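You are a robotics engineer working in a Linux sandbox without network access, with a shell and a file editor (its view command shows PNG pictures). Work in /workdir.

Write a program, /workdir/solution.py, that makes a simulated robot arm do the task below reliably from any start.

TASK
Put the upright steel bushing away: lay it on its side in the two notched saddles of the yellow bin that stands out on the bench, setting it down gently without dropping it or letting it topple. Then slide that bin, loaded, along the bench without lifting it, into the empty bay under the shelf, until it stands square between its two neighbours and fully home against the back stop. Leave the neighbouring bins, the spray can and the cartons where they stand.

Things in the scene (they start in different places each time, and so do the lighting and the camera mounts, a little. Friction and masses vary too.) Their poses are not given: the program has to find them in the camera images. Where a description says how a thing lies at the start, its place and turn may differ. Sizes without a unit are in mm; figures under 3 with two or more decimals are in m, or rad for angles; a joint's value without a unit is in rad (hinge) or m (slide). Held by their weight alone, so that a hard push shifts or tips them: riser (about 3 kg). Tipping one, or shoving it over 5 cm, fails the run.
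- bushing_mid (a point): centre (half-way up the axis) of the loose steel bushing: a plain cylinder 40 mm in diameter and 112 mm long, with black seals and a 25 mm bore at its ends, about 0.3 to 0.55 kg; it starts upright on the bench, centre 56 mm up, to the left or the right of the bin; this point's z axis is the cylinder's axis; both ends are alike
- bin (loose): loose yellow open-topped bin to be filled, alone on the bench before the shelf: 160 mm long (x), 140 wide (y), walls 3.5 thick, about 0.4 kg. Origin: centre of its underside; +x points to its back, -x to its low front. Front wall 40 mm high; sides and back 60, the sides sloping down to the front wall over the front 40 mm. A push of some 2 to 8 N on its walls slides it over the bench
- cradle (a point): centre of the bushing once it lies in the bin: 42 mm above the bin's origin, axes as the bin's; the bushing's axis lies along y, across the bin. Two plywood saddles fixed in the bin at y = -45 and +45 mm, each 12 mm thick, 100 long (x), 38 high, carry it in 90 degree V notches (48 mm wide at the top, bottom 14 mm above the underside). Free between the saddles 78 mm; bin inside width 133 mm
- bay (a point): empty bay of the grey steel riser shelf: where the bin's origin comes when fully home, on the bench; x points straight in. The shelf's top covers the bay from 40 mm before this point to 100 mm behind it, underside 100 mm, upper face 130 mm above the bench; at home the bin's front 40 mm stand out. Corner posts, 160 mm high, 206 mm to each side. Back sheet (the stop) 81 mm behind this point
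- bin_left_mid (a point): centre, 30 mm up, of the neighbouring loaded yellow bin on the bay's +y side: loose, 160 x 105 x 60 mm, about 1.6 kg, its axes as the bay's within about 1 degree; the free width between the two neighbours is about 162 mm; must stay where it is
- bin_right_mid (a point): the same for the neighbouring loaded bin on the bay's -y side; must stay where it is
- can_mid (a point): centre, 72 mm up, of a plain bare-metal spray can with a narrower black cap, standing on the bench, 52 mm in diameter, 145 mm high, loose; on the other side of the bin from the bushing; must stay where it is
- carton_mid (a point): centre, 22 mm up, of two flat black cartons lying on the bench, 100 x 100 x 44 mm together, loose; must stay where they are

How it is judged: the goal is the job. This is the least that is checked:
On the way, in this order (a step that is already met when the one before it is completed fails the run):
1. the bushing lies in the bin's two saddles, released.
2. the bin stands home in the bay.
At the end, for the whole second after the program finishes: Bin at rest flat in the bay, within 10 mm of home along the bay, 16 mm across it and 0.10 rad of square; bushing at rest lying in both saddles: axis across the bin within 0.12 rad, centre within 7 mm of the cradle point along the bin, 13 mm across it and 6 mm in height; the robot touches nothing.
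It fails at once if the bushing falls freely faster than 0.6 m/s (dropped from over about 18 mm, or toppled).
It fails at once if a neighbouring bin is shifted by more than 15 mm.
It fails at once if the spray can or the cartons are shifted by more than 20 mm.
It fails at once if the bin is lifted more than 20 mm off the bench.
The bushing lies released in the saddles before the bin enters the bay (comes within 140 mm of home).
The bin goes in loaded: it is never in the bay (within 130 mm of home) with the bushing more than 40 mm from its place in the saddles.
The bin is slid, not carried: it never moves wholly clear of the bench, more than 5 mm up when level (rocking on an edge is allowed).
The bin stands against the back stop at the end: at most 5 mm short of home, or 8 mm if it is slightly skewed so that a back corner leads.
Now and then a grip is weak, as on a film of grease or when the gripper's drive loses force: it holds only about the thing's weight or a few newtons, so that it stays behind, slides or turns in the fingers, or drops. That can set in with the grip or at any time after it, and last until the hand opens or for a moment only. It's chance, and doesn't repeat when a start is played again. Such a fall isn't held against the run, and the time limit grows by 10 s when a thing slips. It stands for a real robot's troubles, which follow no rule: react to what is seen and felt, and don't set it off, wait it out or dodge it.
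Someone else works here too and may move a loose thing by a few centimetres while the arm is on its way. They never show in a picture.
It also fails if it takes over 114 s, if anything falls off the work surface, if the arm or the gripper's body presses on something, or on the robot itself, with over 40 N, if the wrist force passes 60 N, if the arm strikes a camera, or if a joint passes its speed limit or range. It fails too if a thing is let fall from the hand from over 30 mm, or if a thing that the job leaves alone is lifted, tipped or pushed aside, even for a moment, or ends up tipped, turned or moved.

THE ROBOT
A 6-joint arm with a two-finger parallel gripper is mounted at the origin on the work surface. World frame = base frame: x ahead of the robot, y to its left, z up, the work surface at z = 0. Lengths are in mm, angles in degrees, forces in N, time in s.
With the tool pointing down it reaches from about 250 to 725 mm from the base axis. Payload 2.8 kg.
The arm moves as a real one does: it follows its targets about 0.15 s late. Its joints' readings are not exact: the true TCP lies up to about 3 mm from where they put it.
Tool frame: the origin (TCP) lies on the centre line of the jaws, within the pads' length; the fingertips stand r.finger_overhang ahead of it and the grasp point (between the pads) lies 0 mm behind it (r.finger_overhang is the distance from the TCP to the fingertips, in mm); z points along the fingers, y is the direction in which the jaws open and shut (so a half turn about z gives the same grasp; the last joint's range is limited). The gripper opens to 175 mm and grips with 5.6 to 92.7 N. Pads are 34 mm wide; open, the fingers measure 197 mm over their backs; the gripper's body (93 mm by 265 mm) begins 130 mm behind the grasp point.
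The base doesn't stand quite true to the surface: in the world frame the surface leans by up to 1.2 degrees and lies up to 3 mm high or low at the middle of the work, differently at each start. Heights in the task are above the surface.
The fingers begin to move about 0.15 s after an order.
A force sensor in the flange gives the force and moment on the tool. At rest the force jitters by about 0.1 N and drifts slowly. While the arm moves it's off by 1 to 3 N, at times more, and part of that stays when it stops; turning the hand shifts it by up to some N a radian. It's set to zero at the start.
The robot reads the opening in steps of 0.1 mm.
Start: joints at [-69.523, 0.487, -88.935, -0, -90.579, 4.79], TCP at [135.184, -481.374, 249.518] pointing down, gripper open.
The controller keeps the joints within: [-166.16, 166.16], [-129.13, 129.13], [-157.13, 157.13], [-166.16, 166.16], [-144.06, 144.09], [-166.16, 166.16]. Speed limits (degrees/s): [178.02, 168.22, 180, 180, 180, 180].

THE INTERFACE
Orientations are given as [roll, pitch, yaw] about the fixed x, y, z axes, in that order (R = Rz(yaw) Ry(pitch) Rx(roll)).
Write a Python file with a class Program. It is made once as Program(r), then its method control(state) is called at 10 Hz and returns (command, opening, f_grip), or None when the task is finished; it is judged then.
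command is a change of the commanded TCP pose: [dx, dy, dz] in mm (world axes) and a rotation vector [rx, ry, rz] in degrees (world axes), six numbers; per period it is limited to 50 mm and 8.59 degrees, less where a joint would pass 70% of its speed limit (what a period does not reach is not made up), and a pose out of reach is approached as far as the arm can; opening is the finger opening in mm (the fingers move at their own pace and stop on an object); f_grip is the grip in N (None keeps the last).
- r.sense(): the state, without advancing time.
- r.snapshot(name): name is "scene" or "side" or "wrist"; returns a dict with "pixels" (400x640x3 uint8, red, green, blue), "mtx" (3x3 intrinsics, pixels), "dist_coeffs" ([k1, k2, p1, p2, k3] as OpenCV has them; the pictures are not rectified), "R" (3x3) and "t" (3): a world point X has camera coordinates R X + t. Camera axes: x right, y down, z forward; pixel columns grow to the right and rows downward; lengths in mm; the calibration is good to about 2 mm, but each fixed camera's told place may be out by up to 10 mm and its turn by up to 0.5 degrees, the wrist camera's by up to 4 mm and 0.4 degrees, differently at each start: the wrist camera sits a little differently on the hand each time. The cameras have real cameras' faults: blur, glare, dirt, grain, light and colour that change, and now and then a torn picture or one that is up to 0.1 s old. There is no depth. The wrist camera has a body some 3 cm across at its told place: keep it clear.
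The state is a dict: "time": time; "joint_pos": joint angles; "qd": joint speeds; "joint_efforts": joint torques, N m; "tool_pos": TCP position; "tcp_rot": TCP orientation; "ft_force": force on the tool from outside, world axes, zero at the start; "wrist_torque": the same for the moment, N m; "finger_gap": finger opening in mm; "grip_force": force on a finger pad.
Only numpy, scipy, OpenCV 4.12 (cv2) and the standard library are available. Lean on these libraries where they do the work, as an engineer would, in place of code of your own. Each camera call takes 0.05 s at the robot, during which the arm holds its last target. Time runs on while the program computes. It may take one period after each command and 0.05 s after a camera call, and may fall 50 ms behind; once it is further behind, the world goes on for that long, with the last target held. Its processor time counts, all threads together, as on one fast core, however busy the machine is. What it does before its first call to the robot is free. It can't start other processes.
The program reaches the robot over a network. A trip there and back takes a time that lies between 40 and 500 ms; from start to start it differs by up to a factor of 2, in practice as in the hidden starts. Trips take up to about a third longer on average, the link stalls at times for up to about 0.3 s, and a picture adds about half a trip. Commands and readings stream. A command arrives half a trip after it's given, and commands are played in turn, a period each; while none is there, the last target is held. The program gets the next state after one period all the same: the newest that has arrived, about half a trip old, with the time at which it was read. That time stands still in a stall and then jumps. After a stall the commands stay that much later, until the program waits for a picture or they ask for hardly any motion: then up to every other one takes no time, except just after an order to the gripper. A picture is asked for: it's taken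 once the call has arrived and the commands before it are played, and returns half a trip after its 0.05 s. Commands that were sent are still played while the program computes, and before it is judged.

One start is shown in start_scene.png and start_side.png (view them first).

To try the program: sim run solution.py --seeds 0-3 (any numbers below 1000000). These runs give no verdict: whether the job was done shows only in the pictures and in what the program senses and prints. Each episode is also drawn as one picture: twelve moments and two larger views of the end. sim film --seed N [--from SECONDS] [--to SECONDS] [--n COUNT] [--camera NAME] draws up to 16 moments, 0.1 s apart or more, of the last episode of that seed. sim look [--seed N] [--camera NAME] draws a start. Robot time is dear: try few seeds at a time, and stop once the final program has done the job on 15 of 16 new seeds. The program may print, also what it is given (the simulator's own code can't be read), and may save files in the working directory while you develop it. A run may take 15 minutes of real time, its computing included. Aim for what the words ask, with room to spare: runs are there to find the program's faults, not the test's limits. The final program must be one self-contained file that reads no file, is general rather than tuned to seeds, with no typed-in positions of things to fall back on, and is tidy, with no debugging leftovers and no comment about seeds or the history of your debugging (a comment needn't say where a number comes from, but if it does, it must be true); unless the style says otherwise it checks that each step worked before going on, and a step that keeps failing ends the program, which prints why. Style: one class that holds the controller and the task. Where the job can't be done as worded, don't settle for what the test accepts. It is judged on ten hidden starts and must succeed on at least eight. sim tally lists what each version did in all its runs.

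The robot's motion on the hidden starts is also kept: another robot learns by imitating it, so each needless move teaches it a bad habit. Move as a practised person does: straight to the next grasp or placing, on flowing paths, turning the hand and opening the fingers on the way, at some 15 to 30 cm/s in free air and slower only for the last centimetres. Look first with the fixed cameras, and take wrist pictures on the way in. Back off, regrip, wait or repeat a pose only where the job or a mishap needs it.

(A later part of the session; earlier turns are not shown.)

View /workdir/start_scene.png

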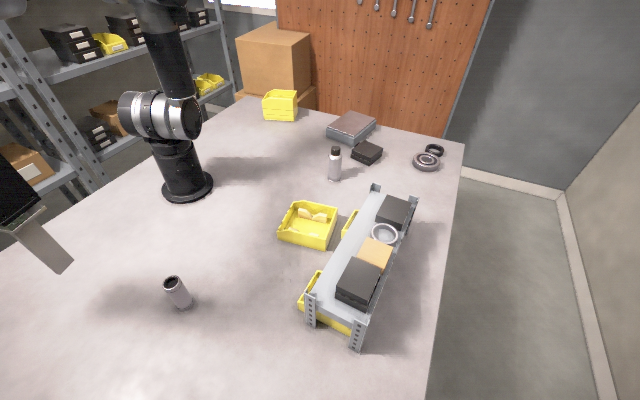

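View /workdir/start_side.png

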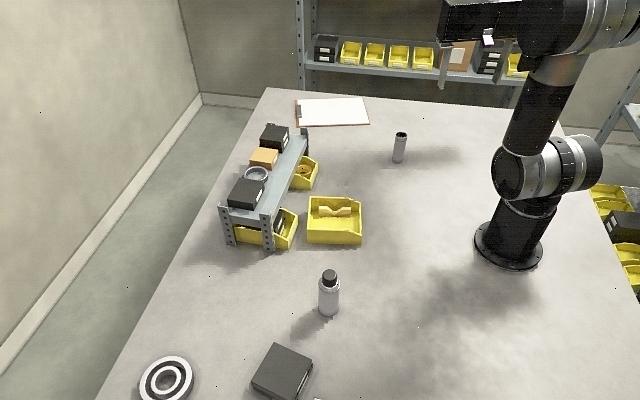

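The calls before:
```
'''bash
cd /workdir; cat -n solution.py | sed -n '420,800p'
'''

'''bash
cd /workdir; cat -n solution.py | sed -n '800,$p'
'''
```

```text
   420	        self.guess("right", (0, -NEIGHBOUR_OFFSET, 0, 0, 0, 0))
   421	        views = self.first_views = [self.picture(name) for name in FIXED_CAMERAS]
   422	
   423	        # The loose bin is the largest patch, within reach, that both cameras see yellow.
   424	        xs, ys = span(250, 5), span(450, 5)
   425	        yellow = []
   426	        for view in views:
   427	            pixels = self.project(view, apply(self.relative("bench", view.name, view), grid(xs, ys, [30])))
   428	            pixels = pixels.reshape(len(xs), len(ys), 2).astype(np.float32)
   429	            yellow.append(cv2.remap(cv2.blur(view.layers[0], (3, 3)), pixels, None, cv2.INTER_LINEAR).clip(0, 0.3))
   430	        patch = cv2.GaussianBlur(np.minimum(*yellow), (0, 0), 8)
   431	        x, y = grid(xs, ys)[patch.argmax()]
   432	        self.search("bin", views, grid([x], [y], [0], span(48, 6), [0], [0]), grid(span(36, 4), span(36, 4), [0]), 2.5)
   433	        self.fit(["bin"], views)
   434	        self.known.append("bin")
   435	
   436	        # The shelf stands behind the bin, with a yellow neighbour on each side of its bay.
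   437	        x, y = self.pose("bin")[:2]
   438	        self.known += ["bay", "left", "right"]
   439	        self.search("bay", views, grid([x + 220], [y], [0], span(15, 5), [0], [0]),
   440	                    grid(span(64, 8), span(280, 8), [0]), 2.5, ["left", "right"])
   441	        self.search("bay", views, self.pose("bay") + grid([0], [0], [0], span(4, 2), [0], [0]),
   442	                    grid(span(12, 3), span(12, 3), [0]), 2.5, ["left", "right"])
   443	        self.fit(["left", "right"], views, (4, 3, 2.5))
   444	
   445	        # The bushing stands on one side of the bin and the can on the other.
   446	        tile, trials = grid(span(60, 4), span(60, 4), [0]), []
   447	        for side in (1, -1):
   448	            trial = {}
   449	            for name, sign, height, pitch in (("bushing", side, BUSHING_HALF, -90), ("can", -side, 0, 0)):
   450	                tiles = grid(x + span(120, 120), y + sign * np.array([140, 260, 380, 500]), [height], [0], [pitch], [0])
   451	                trial[name] = self.search(name, views, tiles, tile, 1.2), self.pose(name)
   452	            trials.append(trial)
   453	        for name, (_, pose) in max(trials, key=lambda t: t["bushing"][0] + t["can"][0]).items():
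   454	            self.guess(name, pose)
   455	        self.known += ["bushing", "can"]
   456	        self.fit(["bushing", "can"], views, (2.5, 2))
   457	        self.stood = self.pose("bushing")[:2]
   458	
   459	        # The cartons are low: they matter only if they lie beside the bushing.
   460	        turns = grid(self.stood[:1], self.stood[1:], [0], np.arange(0, 90, 15), [0], [0])
   461	        if self.search("cartons", views, turns, grid(span(175, 7), span(175, 7), [0]), 2.5) > 1.5 * SEEN:
   462	            self.search("cartons", views, self.pose("cartons") + grid([0], [0], [0], span(8, 4), [0], [0]),
   463	                        grid(span(12, 3), span(12, 3), [0]), 2.5)
   464	            self.known.append("cartons")
   465	        return all(self.match(name, views)[0] > 0.2 for name in ("bin", "left", "right", "bushing"))
   466	
   467	    def refind(self, name, views, turns=(0,)):
   468	        """Look for a thing around its known place, in case it has moved; say whether it is seen."""
   469	        before = self.pose(name)
   470	        parts = [name] + ["bushing"] * (self.parent["bushing"] == name)
   471	        score = self.search(name, views, before + grid([0], [0], [0], turns, [0], [0]),
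   472	                            grid(span(66, 3), span(66, 3), [0]), 2.5, parts)
   473	        found = self.pose(name)
   474	        self.mean[SLOT[name]] = before
   475	        if score < SEEN:
   476	            return False
   477	        if np.linalg.norm((found - before)[:2]) > 10 or abs(found[3] - before[3]) > 3:
   478	            self.guess(name, found, (np.diag(self.cov)[SLOT[name]] > 0) * np.array([8, 8, 5, 4, 4, 0]))
   479	        self.fit([name], views, (10, 6, 3, 2))
   480	        return self.match(name, views)[0] > SEEN
   481	
   482	    def see_bin(self, view):
   483	        """Update the bin, what it carries and its neighbours; say whether the bin is seen."""
   484	        if not self.refind("bin", [view], span(16, 4)):
   485	            return False
   486	        self.fit(["left", "right"] + ["bushing"] * (self.parent["bushing"] == "bin"), [view], (10, 6, 4, 2.5))
   487	        return True
   488	
   489	    def still_as_grasped(self, view):
   490	        """Refine the bushing's place in the hand; say whether no other place fits clearly better."""
   491	        self.fit(["bushing"], [view])
   492	        scores = self.match("bushing", [view], grid(span(40, 1.5), [0], span(40, 1.5)))
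   493	        return scores[len(scores) // 2] > max(SEEN, 0.8 * scores.max())
   494	
   495	    def see_load(self, views):
   496	        """Find the bushing between the fingers, however it has slid or turned."""
   497	        turns = grid([0], [0], [0], [0], span(90, 6), [0])
   498	        self.search("bushing", views, turns, grid(span(60, 3), [0], span(60, 3)), 1.8)
   499	        self.guess("bushing", self.pose("bushing"), (5, 0.3, 5, 0.3, 5, 0), "hand")
   500	        self.fit(["bushing"], views)
   501	        return self.match("bushing", views)[0] > SEEN
   502	
   503	    def changed_places(self, views, count):
   504	        """The places on the bench where the fixed cameras see most edges that were not there at first."""
   505	        xs, ys = span(300, 6), span(600, 6)
   506	        places, change, kernel = grid(xs, ys, [BUSHING_RADIUS]), 0, np.ones((3, 3))
   507	        for now, first in zip(views, self.first_views):
   508	            new, old = (cv2.morphologyEx(cv2.blur(view.layers[1], (3, 3)), cv2.MORPH_GRADIENT, kernel)
   509	                        for view in (now, first))
   510	            pixels = self.project(now, apply(self.relative("bench", now.name, now), places)).astype(np.float32)
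   511	            gain = cv2.remap((new - cv2.dilate(old, kernel)).clip(0, 0.2),
   512	                             pixels.reshape(len(xs), len(ys), 2), None, cv2.INTER_LINEAR)
   513	            covered = self.hidden("bushing", now, self.frame(now.name, now)[:3, 3], apply(self.frame("bench"), places))
   514	            change = change + np.sqrt(cv2.GaussianBlur(gain * ~covered.reshape(gain.shape), (0, 0), 4)).ravel()
   515	        for _ in range(count):
   516	            place = places[change.argmax(), :2]
   517	            change[np.abs(places[:, :2] - place).max(1) < 70] = 0
   518	            yield place
   519	
   520	    def see_fallen(self, views):
   521	        """Find the bushing, standing or lying: where it last stood, where the bench has changed, or in the bin."""
   522	        self.guess("bushing", (0, 0, -1000, 0, 0, 0))       # out of the way of the bin's outline
   523	        self.refind("bin", views, span(16, 4))
   524	        trials = []
   525	
   526	        def attempt(poses, shifts, blur, spread):
   527	            trials.append((self.search("bushing", views, poses, shifts, blur, bare=True), self.pose("bushing"), spread))
   528	
   529	        shifts = grid(span(55, 5), span(55, 5), [0])
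   530	        for x, y in [self.stood, *self.changed_places(views, 5)]:
   531	            attempt(grid([x], [y], [BUSHING_RADIUS], np.arange(0, 180, 10), [0], [0]), shifts, 1.8, (6, 6, 0, 6, 0, 0))
   532	            attempt(grid([x], [y], [BUSHING_HALF], [0], [-90], [0]), shifts, 1.8, (6, 6, 0, 0, 0, 0))
   533	        x, y = self.pose("bin")[:2]
   534	        shifts = grid(span(70, 7), span(63, 7), span(32, 8))
   535	        attempt(grid([x], [y], [56], [0], [-90], [0]), shifts, 2.5, (6, 6, 4, 0, 0, 0))
   536	        for pitch, yaws in ((0, np.arange(0, 180, 12)), (-20, span(180, 15)), (-40, span(180, 15))):
   537	            attempt(grid([x], [y], [56], yaws, [pitch], [0]), shifts, 2.5, (6, 6, 6, 6, 8, 0))
   538	        results, mean, cov = [], self.mean, self.cov
   539	        for _, pose, spread in sorted(trials, key=lambda trial: -trial[0])[:6]:
   540	            self.mean, self.cov = mean.copy(), cov.copy()
   541	            self.guess("bushing", pose, spread)
   542	            self.fit(["bushing"], views, (8, 6, 4, 3, 2))
   543	            score = self.search("bushing", views, [self.pose("bushing")], np.zeros((1, 3)), 1.2, bare=True)
   544	            results.append((score, self.mean, self.cov))
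   545	        score, self.mean, self.cov = max(results, key=lambda result: result[0])
   546	        return score > 1.5 * SEEN
   547	
   548	    def in_saddles(self):
   549	        place = self.relative("bushing", "bin")
   550	        return np.all(np.abs(place[:3, 3] - (0, 0, CRADLE_HEIGHT)) < (5, 12, 5)) and abs(place[1, 0]) > 0.995
   551	
   552	    # ---------------------------------------------------------------- planning
   553	
   554	    def here(self):
   555	        return pose_of(self.relative("hand", "bench"))
   556	
   557	    def at(self, name, *offsets):
   558	        """The bench pose reached from an entry's frame through the given poses."""
   559	        transform = self.relative(name, "bench")
   560	        for offset in offsets:
   561	            transform = transform @ matrix(offset)
   562	        return pose_of(transform)
   563	
   564	    def joints(self, poses):
   565	        """Joint angles (elbow up, wrist bent down), near enough to judge reach."""
   566	        hands = self.frame("bench") @ matrix(poses)
   567	        down = -hands[:, :3, 2]
   568	        wrist = centre = hands[:, :3, 3] - HAND_LENGTH * down - (0, 0, SHOULDER_HEIGHT)
   569	        for _ in range(3):
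   570	            base = np.arctan2(wrist[:, 1], wrist[:, 0])
   571	            distance = np.linalg.norm(wrist, axis=1)
   572	            elbow = np.arccos(np.clip((distance ** 2 - UPPER_ARM ** 2 - FOREARM ** 2) / (2 * UPPER_ARM * FOREARM), -1, 1))
   573	            shoulder = np.arccos(wrist[:, 2] / distance) - np.arctan2(FOREARM * np.sin(elbow), UPPER_ARM + FOREARM * np.cos(elbow))
   574	            forearm = np.c_[np.sin(shoulder + elbow)[:, None] * np.c_[np.cos(base), np.sin(base)], np.cos(shoulder + elbow)]
   575	            hinge = unit(np.cross(forearm, down))
   576	            wrist = centre + WRIST_OFFSET * hinge
   577	        level = np.c_[-np.sin(base), np.cos(base), 0 * base]
   578	
   579	        def angle(start, end, axis):
   580	            return np.arctan2(np.sum(np.cross(start, end) * axis, 1), np.sum(start * end, 1))
   581	
   582	        return np.degrees(np.c_[base, shoulder, -elbow, angle(level, hinge, forearm), -angle(forearm, down, hinge),
   583	                                angle(hinge, hands[:, :3, 1], down)])
   584	
   585	    def reachable(self, path):
   586	        """Whether a path keeps clear of joint limits, a stretched elbow and a straight wrist."""
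   587	        joints = np.abs(self.joints(path))
   588	        return np.all(joints < JOINT_RANGE) and np.all(joints[:, [2, 4]] > 20)
   589	
   590	    def clearance(self, path, gap, names, load=None):
   591	        """The least distance of the hand, and of a bushing held at `load`, from the named things."""
   592	        points = []
   593	        for low, high in self.hand_boxes(gap):
   594	            spacing = 12 if low[2] < 0 else 36
   595	            block = grid(*(np.linspace(a, b, 2 + int((b - a) / spacing)) for a, b in zip(low, high)))
   596	            points.append(block[np.any((block == low) | (block == high), 1)])
   597	        if load is not None:
   598	            points.append(apply(matrix(load), grid(span(BUSHING_HALF, 28), (-17, 17), (-17, 17))))
   599	        points = apply(matrix(path), np.vstack(points)).reshape(-1, 3)
   600	        points = points[points[:, 2] < 240]
   601	        least = 50.0
   602	        for name in names:
   603	            local = apply(self.relative("bench", name), points)
   604	            local = local[np.all((local > np.min(BOXES[name], (0, 1)) - least)
   605	                                 & (local < np.max(BOXES[name], (0, 1)) + least), 1)]
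   606	            for low, high in BOXES[name]:
   607	                outside = np.maximum(np.maximum(low - local, local - high), 0)
   608	                least = np.sqrt(np.einsum("ij,ij->i", outside, outside).min(initial=least ** 2))
   609	        return least
   610	
   611	    @staticmethod
   612	    def trajectory(start, legs):
   613	        """One pose a period through legs of (pose, speed), with the corners and ends rounded."""
   614	        poses, times = [start], [0.0]
   615	        for pose, speed in legs:
   616	            step = pose - poses[-1]
   617	            times.append(times[-1] + max(np.linalg.norm(step[:3]) / speed, np.linalg.norm(step[3:]) / TURN_RATE, 1e-3))
   618	            poses.append(pose)
   619	        window = np.hanning(9 if max(speed for _, speed in legs) >= FAST else 6)[1:-1]
   620	        clock = PERIOD * np.arange(2 - len(window), np.ceil(times[-1] / PERIOD) + len(window))
   621	        return np.column_stack([np.convolve(np.interp(clock, times, column), window / window.sum(), "valid")
   622	                                for column in np.transpose(poses)])
   623	
   624	    def route(self, start, goal, gap, rise=0.0, load=None):
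   625	        """The lowest path that rises `rise`, then keeps clear of everything: (clearance, path)."""
   626	        names = [name for name in self.known if name != "bushing" or load is None]
   627	        first = raised(start, rise)
   628	        best = -1, None
   629	        for height in (0, 150, 190, 230, 280):
   630	            vias = (first + share * (goal - first) for share in (0.25, 0.75))
   631	            legs = [(raised(via, max(0, height - via[2])), FAST) for via in vias]
   632	            path = self.trajectory(start, [(first, NEAR)] + legs + [(goal, FAST)])
   633	            if not self.reachable(path) or np.abs(np.diff(self.joints(path), axis=0)).max() > JOINT_RATE * PERIOD:
   634	                continue
   635	            free = path[np.argmax(path[:, 2] >= first[2] - 10):]
   636	            room = self.clearance(np.vstack([free[::2], goal]), gap, names, load)
   637	            if room > best[0] + 2:
   638	                best = room, path
   639	            if room > 22:
   640	                break
   641	        return best
   642	
   643	    def cradle_pose(self, load, side):
   644	        """The hand pose that lays a bushing held at `load` in the saddles."""
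   645	        return self.at("bin", (0, 0, CRADLE_HEIGHT, 90 * side, 0, 0), pose_of(np.linalg.inv(matrix(load))))
   646	
   647	    def bystanders(self):
   648	        return [name for name in self.known if name not in ("bin", "bushing")]
   649	
   650	    def room_at(self, path, gap):
   651	        """Clearance of a final approach; the bin, being measured closely, needs less of it."""
   652	        if not self.reachable(path):
   653	            return 0.0
   654	        return min(self.clearance(path, gap, self.bystanders()), 3 * self.clearance(path, gap, ["bin"]))
   655	
   656	    def plan_pick(self):
   657	        """Choose the grasp and the side to lay from: least joint travel with room to spare."""
   658	        bushing = self.pose("bushing")
   659	        upright = bushing[4] < -60
   660	        gaps, depth = ((PICK_GAP, NARROW_GAP), 4.0) if upright else ((NARROW_GAP,), -1.0)
   661	        turns = (product(span(150, 15), (-45, -52, -60)) if upright else
   662	                 product((bushing[3] + np.array([180, 360])) % 360 - 180, (0, -20, 20)))
   663	        plans = []
   664	        for (yaw, pitch), side, gap in product(turns, (1, -1), gaps):
   665	            slope = bushing[4] * (1 if upright else np.cos(np.radians(yaw - bushing[3])))
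   666	            load = np.array([0, 0, depth, 0, slope - pitch, 0])
   667	            grasp, approach = (pose_of(matrix(np.r_[bushing[:3], yaw, pitch, 0]) @ matrix((0, 0, back, 0, 0, 0)))
   668	                               for back in (-depth, STAND_OFF))
   669	            plans.append(SimpleNamespace(grasp=grasp, approach=approach, load=load, side=side, gap=gap,
   670	                                         lay=self.cradle_pose(load, side)))
   671	        start, after = self.here(), self.at("bin", (-60, 0, 100, 0, -15, 0))
   672	        stops = np.array([(start, plan.approach, plan.grasp, plan.lay, after) for plan in plans])
   673	        joints = self.joints(stops.reshape(-1, 6)).reshape(len(plans), -1, 6)
   674	        effort = np.linalg.norm(np.diff(joints, axis=1), axis=2).sum(1)
   675	        effort += [40 * (plan.gap < PICK_GAP) for plan in plans]    # wide fingers forgive more
   676	        most, best = 4, None
   677	        for plan in (plans[i] for i in np.argsort(effort)):
   678	            room = self.room_at(np.linspace(plan.approach, plan.grasp, 4), plan.gap)
   679	            if room > most:
   680	                room = min(room, self.room_at(np.array([plan.lay, raised(plan.lay, HOVER)]), NARROW_GAP))
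   681	            if room > most:
   682	                way_in, plan.path = self.route(start, plan.approach, PICK_GAP)
   683	                way_on, _ = self.route(plan.grasp, raised(plan.lay, HOVER), 2 * BUSHING_RADIUS, LIFT, plan.load)
   684	                room = min(room, way_in, way_on)
   685	            if room > most:
   686	                most, best = room, plan
   687	            if most > 18:
   688	                break
   689	        if best is None:
   690	            raise Failure("there is no clear way to take the bushing to the bin")
   691	        return best
   692	
   693	    def plan_hold(self):
   694	        """The hand's pose in the bin for sliding it: leaning back, to see ahead, as far as room allows."""
   695	        holds = [np.array([-58.0, 0, height, 0, pitch, 0]) for height, pitch in ((27, -18), (32, -9), (38, 0))]
   696	        rooms = []
   697	        for hold in holds:
   698	            path = np.linspace(self.at("bin", hold), self.at("bay", (LINE_UP, 0, 0, 0, 0, 0), hold), 5)
   699	            rooms.append(min(self.clearance(path, WIDE_GAP, self.bystanders()), 15) * self.reachable(path))
   700	        if max(rooms) < 3:
   701	            raise Failure("there is no room for the hand to slide the bin")
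   702	        return holds[np.argmax(rooms)]
   703	
   704	    # ---------------------------------------------------------------- moving
   705	
   706	    def follow(self, path, until=None):
   707	        """Play a path; return True if `until` cut it short."""
   708	        for target in self.frame("bench") @ matrix(path):
   709	            yield target
   710	            if until and until():
   711	                return True
   712	        return False
   713	
   714	    def move(self, *legs, until=None):
   715	        return (yield from self.follow(self.trajectory(self.here(), legs), until))
   716	
   717	    def travel(self, goal, gap, rise=0.0):
   718	        """Take the empty hand through free air, setting the fingers on the way."""
   719	        start = self.here()
   720	        room, path = self.route(start, goal, gap, rise)
   721	        if room < 3:
   722	            raise Failure("there is no clear way for the hand")
   723	        clear = np.argmax(path[:, 2] >= start[2] + rise - 10) + 1
   724	        yield from self.follow(path[:clear])
   725	        self.opening = gap
   726	        yield from self.follow(np.vstack([path[clear:], goal]))
   727	
   728	    def wait(self, seconds, until=None):
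   729	        return (yield from self.follow(np.tile(self.here(), (round(seconds / PERIOD), 1)), until))
   730	
   731	    def felt(self):
   732	        """The hand's pose on the bench as last read; it trails the commanded one."""
   733	        return pose_of(np.linalg.inv(self.frame("bench")) @ self.hand())
   734	
   735	    def wrench(self):
   736	        """Force, and the moment as a force at 0.1 m, so that the two are about equally noisy."""
   737	        return np.r_[self.state["ft_force"], self.state["wrist_torque"] / 0.1]
   738	
   739	    def touch(self, legs, end, speed=CREEP, until=None):
   740	        """Go through `legs`, then creep towards `end` until it resists; say whether it did."""
   741	        brink = legs[-1][0]
   742	        direction = unit((end - brink)[:3])
   743	        history = []
   744	
   745	        def resisted():
   746	            history.append(-self.state["ft_force"] @ self.frame("bench")[:3, :3] @ direction)
   747	            creeping = (self.felt() - brink)[:3] @ direction > -5
   748	            return ((creeping and history[-1] - np.median(history[-7:]) > 2.2)
   749	                    or history[-1] - history[0] > 16 or (until and until()))
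   750	
   751	        met = (yield from self.move(*legs, (end, speed), until=resisted)) or (yield from self.wait(0.6, resisted))
   752	        if met:
   753	            ahead = (self.here() - self.felt())[:3] @ direction
   754	            yield from self.follow([self.here() - np.r_[ahead * direction, 0, 0, 0]])
   755	        return met
   756	
   757	    def slide(self, *legs, give=0.0):
   758	        """Move the held bin, yielding up and down so that it stays pressed to the bench."""
   759	        for pose in self.trajectory(self.here(), legs):
   760	            force = (self.wrench() - self.unloaded)[:3]
   761	            give = np.clip(give + 0.018 * (force[2] - np.clip(force[2], *BIN_PRESS)), -5, 4)
   762	            yield self.frame("bench") @ matrix(raised(pose, give))
   763	            if not self.holds(BIN_WIDTH, 2):
   764	                raise Mishap("the bin turned in the fingers")
   765	            if np.linalg.norm(force[:2]) > 20:
   766	                raise Mishap("the bin met resistance")
   767	
   768	    def holds(self, width, slack=5):
   769	        return abs(self.state["finger_gap"] - width) < slack
   770	
   771	    def close(self, width, grip):
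   772	        """Close the fingers; say whether they hold something of this width firmly."""
   773	        self.opening, self.grip = 0.0, grip
   774	
   775	        def stopped():
   776	            if self.state["finger_gap"] > width + 2:
   777	                self.unloaded = self.wrench()
   778	            return self.state["finger_gap"] < width - 8 or (self.holds(width, 2) and self.state["grip_force"] > 1)
   779	
   780	        def firm():
   781	            return self.holds(width, 2) and self.state["grip_force"] > 0.7 * grip
   782	
   783	        yield from self.wait(1.8, stopped)
   784	        return firm() or (yield from self.wait(0.3, firm))
   785	
   786	    def let_go(self, gap):
   787	        held = self.state["finger_gap"]
   788	        self.opening = gap
   789	        yield from self.wait(1.5, lambda: self.state["finger_gap"] > min(held + 2, gap - 2))
   790	
   791	    def look(self, test):
   792	        """Take a wrist picture that passes `test`, trying again in case one is torn."""
   793	        yield self.command
   794	        return any(test(self.picture("wrist")) for _ in range(2))
   795	
   796	    def all_views(self):
   797	        return [self.picture(name) for name in FIXED_CAMERAS + ("wrist",)]
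   798	
   799	    # ---------------------------------------------------------------- the task
   800
```

```text
   800	
   801	    def task(self):
   802	        if not any(self.survey() for _ in range(ATTEMPTS)):
   803	            raise Failure("the fixed cameras do not show the bin, its neighbours and the bushing")
   804	        yield from self.persist(self.load_bin, self.recover_bushing)
   805	        yield from self.persist(self.start_bin_in, self.recover_bin)
   806	        yield from self.push_bin_home()
   807	        print("Done: the loaded bin stands home in its bay.")
   808	
   809	    def persist(self, step, recover):
   810	        for tries_left in reversed(range(ATTEMPTS)):
   811	            try:
   812	                return (yield from step())
   813	            except Mishap as mishap:
   814	                if not tries_left:
   815	                    raise Failure(f"{mishap}, on the last of {ATTEMPTS} tries") from None
   816	                print(f"{self.state['time']:.1f} s: {mishap}; trying again")
   817	            yield from recover()
   818	
   819	    def load_bin(self):
   820	        """Lay the bushing in the saddles and end above the bin's front, having seen it there."""
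   821	        if not self.in_saddles():
   822	            plan = yield from self.pick()
   823	            yield from self.carry(plan)
   824	            yield from self.lay(plan)
   825	        self.guess("bushing", (0, 0, CRADLE_HEIGHT, 90, 0, 0), (0.5, 4, 0.5, 0.5, 0.5, 0), "bin")
   826	        self.loosen("bin", (3, 1, 0, 1, 0, 0))
   827	        rise = max(0.0, 105 - self.here()[2])
   828	        yield from self.travel(self.at("bin", raised(self.plan_hold(), 85)), WIDE_GAP, rise)
   829	        if not (yield from self.look(lambda view: self.see_bin(view) and self.match("bushing", [view])[0] > 0.3)):
   830	            raise Mishap("the bushing is not seen in the saddles")
   831	
   832	    def pick(self):
   833	        plan, planned = self.plan_pick(), self.pose("bushing")
   834	        self.opening = PICK_GAP
   835	        yield from self.follow(plan.path)
   836	        turns = (0,) if planned[4] < -60 else span(16, 4)
   837	        if not (yield from self.look(lambda view: self.refind("bushing", [view], turns))):
   838	            raise Mishap("the bushing is not where it was")
   839	        shift = (self.pose("bushing") - planned) * (1, 1, 1, 1, 0, 0)
   840	        plan.grasp, plan.approach = plan.grasp + shift, plan.approach + shift
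   841	        legs = []
   842	        if np.linalg.norm(shift[:3]) > 6:
   843	            if self.room_at(np.linspace(plan.approach, plan.grasp, 4), plan.gap) > 10:
   844	                legs = [(0.85 * plan.approach + 0.15 * plan.grasp, NEAR)]
   845	            else:
   846	                plan = self.plan_pick()
   847	                yield from self.follow(plan.path)
   848	        self.opening = plan.gap
   849	        yield from self.move(*legs, ((plan.approach + 2 * plan.grasp) / 3, 1.5 * NEAR), (plan.grasp, NEAR))
   850	        return plan
   851	
   852	    def withdraw(self, gap):
   853	        yield from self.let_go(gap)
   854	        yield from self.move((self.at("hand", (0, 0, STAND_OFF, 0, 0, 0)), NEAR))
   855	
   856	    def dropped(self):
   857	        return self.state["finger_gap"] < 2 * BUSHING_RADIUS - 8
   858	
   859	    def carry(self, plan):
   860	        """Grip the bushing and bring it over the bin; if it stays behind, go back down and grip anew."""
   861	        grasp = self.here()
   862	        hover = raised(self.cradle_pose(plan.load, plan.side), HOVER)
   863	        room, path = self.route(grasp, hover, 2 * BUSHING_RADIUS, LIFT, plan.load)
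   864	        if room < 3:
   865	            raise Failure("there is no clear way to carry the bushing to the bin")
   866	        lever = np.cross(-SENSOR_LEVER * self.command[:3, 2], (0, 0, -1))
   867	        per_newton = np.r_[0, 0, -1, lever / 0.1]
   868	        weights = []
   869	
   870	        def slipping():
   871	            risen = self.felt() - grasp
   872	            if 4 < risen[2] < 55 and np.abs(risen[3:]).max() < 2:
   873	                weights.append((self.wrench() - self.unloaded) @ per_newton / (per_newton @ per_newton))
   874	            return self.dropped() or (len(weights) > 1 and max(weights[-2:]) < 1.2)
   875	
   876	        for _ in range(ATTEMPTS):
   877	            weights.clear()
   878	            if (yield from self.close(2 * BUSHING_RADIUS, BUSHING_GRIP)):
   879	                if not (yield from self.follow(path, slipping)):
   880	                    self.guess("bushing", plan.load, (2, 0.3, 2, 0.3, 1.5, 0), "hand")
   881	                    return
   882	                yield from self.wait(0.6, self.dropped)
   883	                if self.dropped():
   884	                    raise Mishap("the bushing slipped out of the fingers")
   885	                # It may hang in the fingers after all: held lightly, it slides back as it lands.
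   886	                self.grip = LIGHT_GRIP
   887	                yield from self.move((raised(grasp, self.here()[2] - grasp[2]), NEAR), (grasp, 50))
   888	            elif not self.holds(2 * BUSHING_RADIUS):
   889	                break
   890	            print(f"{self.state['time']:.1f} s: the grip on the bushing is weak; gripping again")
   891	            yield from self.wait(0.3)
   892	            yield from self.let_go(NARROW_GAP)
   893	        yield from self.withdraw(plan.gap)
   894	        raise Mishap("the fingers did not get a hold of the bushing")
   895	
   896	    def lay(self, plan):
   897	        if not (yield from self.look(lambda view: self.see_bin(view) and self.still_as_grasped(view))):
   898	            views = self.all_views()
   899	            if self.dropped():
   900	                raise Mishap("the bushing slipped out of the fingers")
   901	            if not (self.see_load(views) and self.refind("bin", views, span(16, 4))):
   902	                raise Failure("the bin and the bushing in the hand cannot be made out")
   903	        lay = self.cradle_pose(self.pose("bushing"), plan.side)
   904	        if self.room_at(np.array([lay, raised(lay, HOVER)]), NARROW_GAP) < 6:
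   905	            yield from self.put_back(plan)
   906	            raise Mishap("the bushing has moved too far in the fingers to be laid")
   907	        over = raised(lay, max(45.0, self.here()[2] - lay[2] - 25))
   908	        met = yield from self.touch([(over, NEAR), (raised(lay, 12), NEAR), (raised(lay, 4), 40)],
   909	                                    raised(lay, -12), until=self.dropped)
   910	        if self.dropped():
   911	            raise Mishap("the bushing slipped out of the fingers")
   912	        if not met or self.here()[2] > lay[2] + 10:
   913	            yield from self.move((raised(lay, HOVER), NEAR))
   914	            yield from self.put_back(plan)
   915	            raise Mishap("the bushing did not come down in the saddles")
   916	        yield from self.let_go(NARROW_GAP)
   917	
   918	    def put_back(self, plan):
   919	        """Stand the held bushing on the bench again, to take it anew."""
   920	        load = self.pose("bushing")
   921	        place = np.r_[self.stood, BUSHING_HALF]
   922	        for turn, pitch in product((0, 30, -30, 60, -60), (-90, 90)):
   923	            pose = pose_of(matrix(np.r_[place, plan.grasp[3] + turn, pitch, 0]) @ np.linalg.inv(matrix(load)))
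   924	            if abs(pose[4]) < 66 and abs(pose[5]) < 10 and self.room_at(pose[None], PICK_GAP) > 8:
   925	                room, path = self.route(self.here(), raised(pose, 60), 2 * BUSHING_RADIUS, 20, load)
   926	                if room > 8:
   927	                    break
   928	        else:
   929	            raise Failure("there is no place to put the bushing down for a new grasp")
   930	        if not (yield from self.follow(path, self.dropped)):
   931	            yield from self.touch([(raised(pose, 12), NEAR)], raised(pose, -25), 2 * CREEP, self.dropped)
   932	            yield from self.withdraw(PICK_GAP)
   933	            self.guess("bushing", np.r_[place, 0, -90, 0])
   934	
   935	    def recover_bushing(self):
   936	        """Find the bushing again: in front of the hand, or else from higher up with all cameras."""
   937	        if self.dropped():
   938	            self.opening = NARROW_GAP
   939	        elif self.parent["bushing"] == "bench" and self.pose("bushing")[4] < -60:
   940	            if (yield from self.look(lambda view: self.refind("bushing", [view]))):
   941	                return
   942	        self.known.remove("bushing")
   943	        start = self.here()
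   944	        yield from self.travel(np.r_[start[:2], 240, np.clip(start[3], -90, 90), 0, 0], PICK_GAP, 40)
   945	        self.known.append("bushing")
   946	        for _ in range(ATTEMPTS):
   947	            yield from self.wait(0.6)
   948	            if self.see_fallen(self.all_views()):
   949	                return
   950	        raise Failure("the bushing cannot be found")
   951	
   952	    def start_bin_in(self):
   953	        """Take the bin by its sides, line it up, slide it in as far as the fingers can go, and back off."""
   954	        hold = self.plan_hold()
   955	        grasp = self.at("bin", hold)
   956	        yield from self.move((raised(grasp, 55), 1.5 * NEAR), (grasp, NEAR))
   957	        if not (yield from self.close(BIN_WIDTH, BIN_GRIP)):
   958	            raise Mishap("the fingers did not close firmly on the bin")
   959	        depth = pose_of(self.relative("bin", "bay"))[0]
   960	        depth = LINE_UP if depth < -2 * BIN_HALF_LENGTH else min(depth, HAND_OVER)
   961	        yield from self.slide((self.in_bay(depth, hold), SLIDE), give=self.felt()[2] - self.here()[2])
   962	        self.expect_bin(depth)
   963	        if not (yield from self.look(self.see_bin)):
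   964	            raise Mishap("the bin is not seen in the hand")
   965	        off = pose_of(self.relative("bin", "bay")) - (depth, 0, 0, 0, 0, 0)
   966	        if np.any(np.abs(off[[0, 1, 3]]) > (12, 10, 2.5)):
   967	            raise Mishap("the bin slipped while being lined up")
   968	        hold = pose_of(self.relative("hand", "bin")) * (1, 1, 0, 1, 0, 0) + hold * (0, 0, 1, 0, 1, 0)
   969	        hold[2] = self.here()[2]
   970	        entry = min(depth + 10, HAND_OVER)
   971	        hand_over = min(HAND_OVER, HAND_OVER - 58 - hold[0])
   972	        yield from self.slide((self.in_bay(entry, hold), SLIDE / 2), (self.in_bay(hand_over, hold), SLIDE))
   973	        self.expect_bin(hand_over)
   974	        yield from self.let_go(BIN_WIDTH + 16)
   975	        yield from self.move((self.push_pose(hand_over - 12), NEAR))
   976	        self.opening = PUSH_GAP
   977	        yield from self.wait(1.5, lambda: self.state["finger_gap"] < BIN_WIDTH - 6 or self.state["grip_force"] > 5)
   978	        if self.state["finger_gap"] > BIN_WIDTH - 6:
   979	            raise Mishap("the bin stayed behind, between the fingers")
   980	
   981	    def in_bay(self, depth, hand):
   982	        """The hand's pose for its pose `hand` in a bin that stands square at `depth` in the bay."""
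   983	        return self.at("bay", (depth, 0, 0, 0, 0, 0), hand)
   984	
   985	    def push_pose(self, depth):
   986	        """The fingertips' leading corners against the front of a bin at `depth`."""
   987	        lean = np.radians(18)
   988	        lead = self.r.finger_overhang * np.sin(lean) + 17 * np.cos(lean)
   989	        return self.in_bay(depth, (-BIN_HALF_LENGTH - lead, 0, 27, 0, -np.degrees(lean), 0))
   990	
   991	    def expect_bin(self, depth):
   992	        self.guess("bin", self.in_bay(depth, np.zeros(6)) * (1, 1, 0, 1, 0, 0), (4, 4, 0, 2, 0, 0))
   993	
   994	    def recover_bin(self):
   995	        """Let go, rise, and find the bin again."""
   996	        yield from self.let_go(WIDE_GAP - 10)
   997	        above = self.here()
   998	        above[2] = 112
   999	        yield from self.move((above, NEAR))
  1000	        self.opening = WIDE_GAP
  1001	        views = self.all_views()
  1002	        start, known = self.pose("bin"), self.known
  1003	        self.known = [name for name in known if name != "bushing"]
  1004	        self.search("bin", views, start + grid([-30], [0], [0], span(42, 6), [0], [0]),
  1005	                    grid(span(110, 5), span(200, 5), [0]), 2.5)
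  1006	        self.known = known
  1007	        self.guess("bin", self.pose("bin"))
  1008	        if not self.refind("bin", views, span(4, 2)):
  1009	            raise Failure("the bin cannot be found")
  1010	        yield from self.travel(self.at("bin", raised(self.plan_hold(), 85)), WIDE_GAP)
  1011	        if not (yield from self.look(self.see_bin)):
  1012	            raise Failure("the bin cannot be found")
  1013	
  1014	    def push_bin_home(self):
  1015	        """Push with both fingertips until the stop is felt where it should be, then back away."""
  1016	        legs, depth = [(self.push_pose(HAND_OVER), 60), (self.push_pose(-12), 90), (self.push_pose(-1.5), 30)], -np.inf
  1017	        for _ in range(ATTEMPTS):
  1018	            if not (yield from self.touch(legs, self.push_pose(9))):
  1019	                problem = "the back stop was not felt"
  1020	                break
  1021	            earlier, depth = depth, (self.here() - self.push_pose(0))[:3] @ self.relative("bay", "bench")[:3, 0]
  1022	            problem = f"the bin sticks {-depth:.0f} mm short of home"
  1023	            # Resistance a little early is the stop only if it is met twice at the same place.
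  1024	            if depth > -1.5 or (depth > -4 and depth - earlier < 1.5):
  1025	                problem = None
  1026	                break
  1027	            legs = [(self.push_pose(depth - 3), 30), (self.push_pose(depth - 1), 30)]
  1028	        yield from self.move((self.at("hand", (-8, 0, 3, 0, 0, 0)), NEAR), (self.at("hand", (-20, 0, 50, 0, 0, 0)), NEAR))
  1029	        if problem:
  1030	            raise Failure(problem)
```

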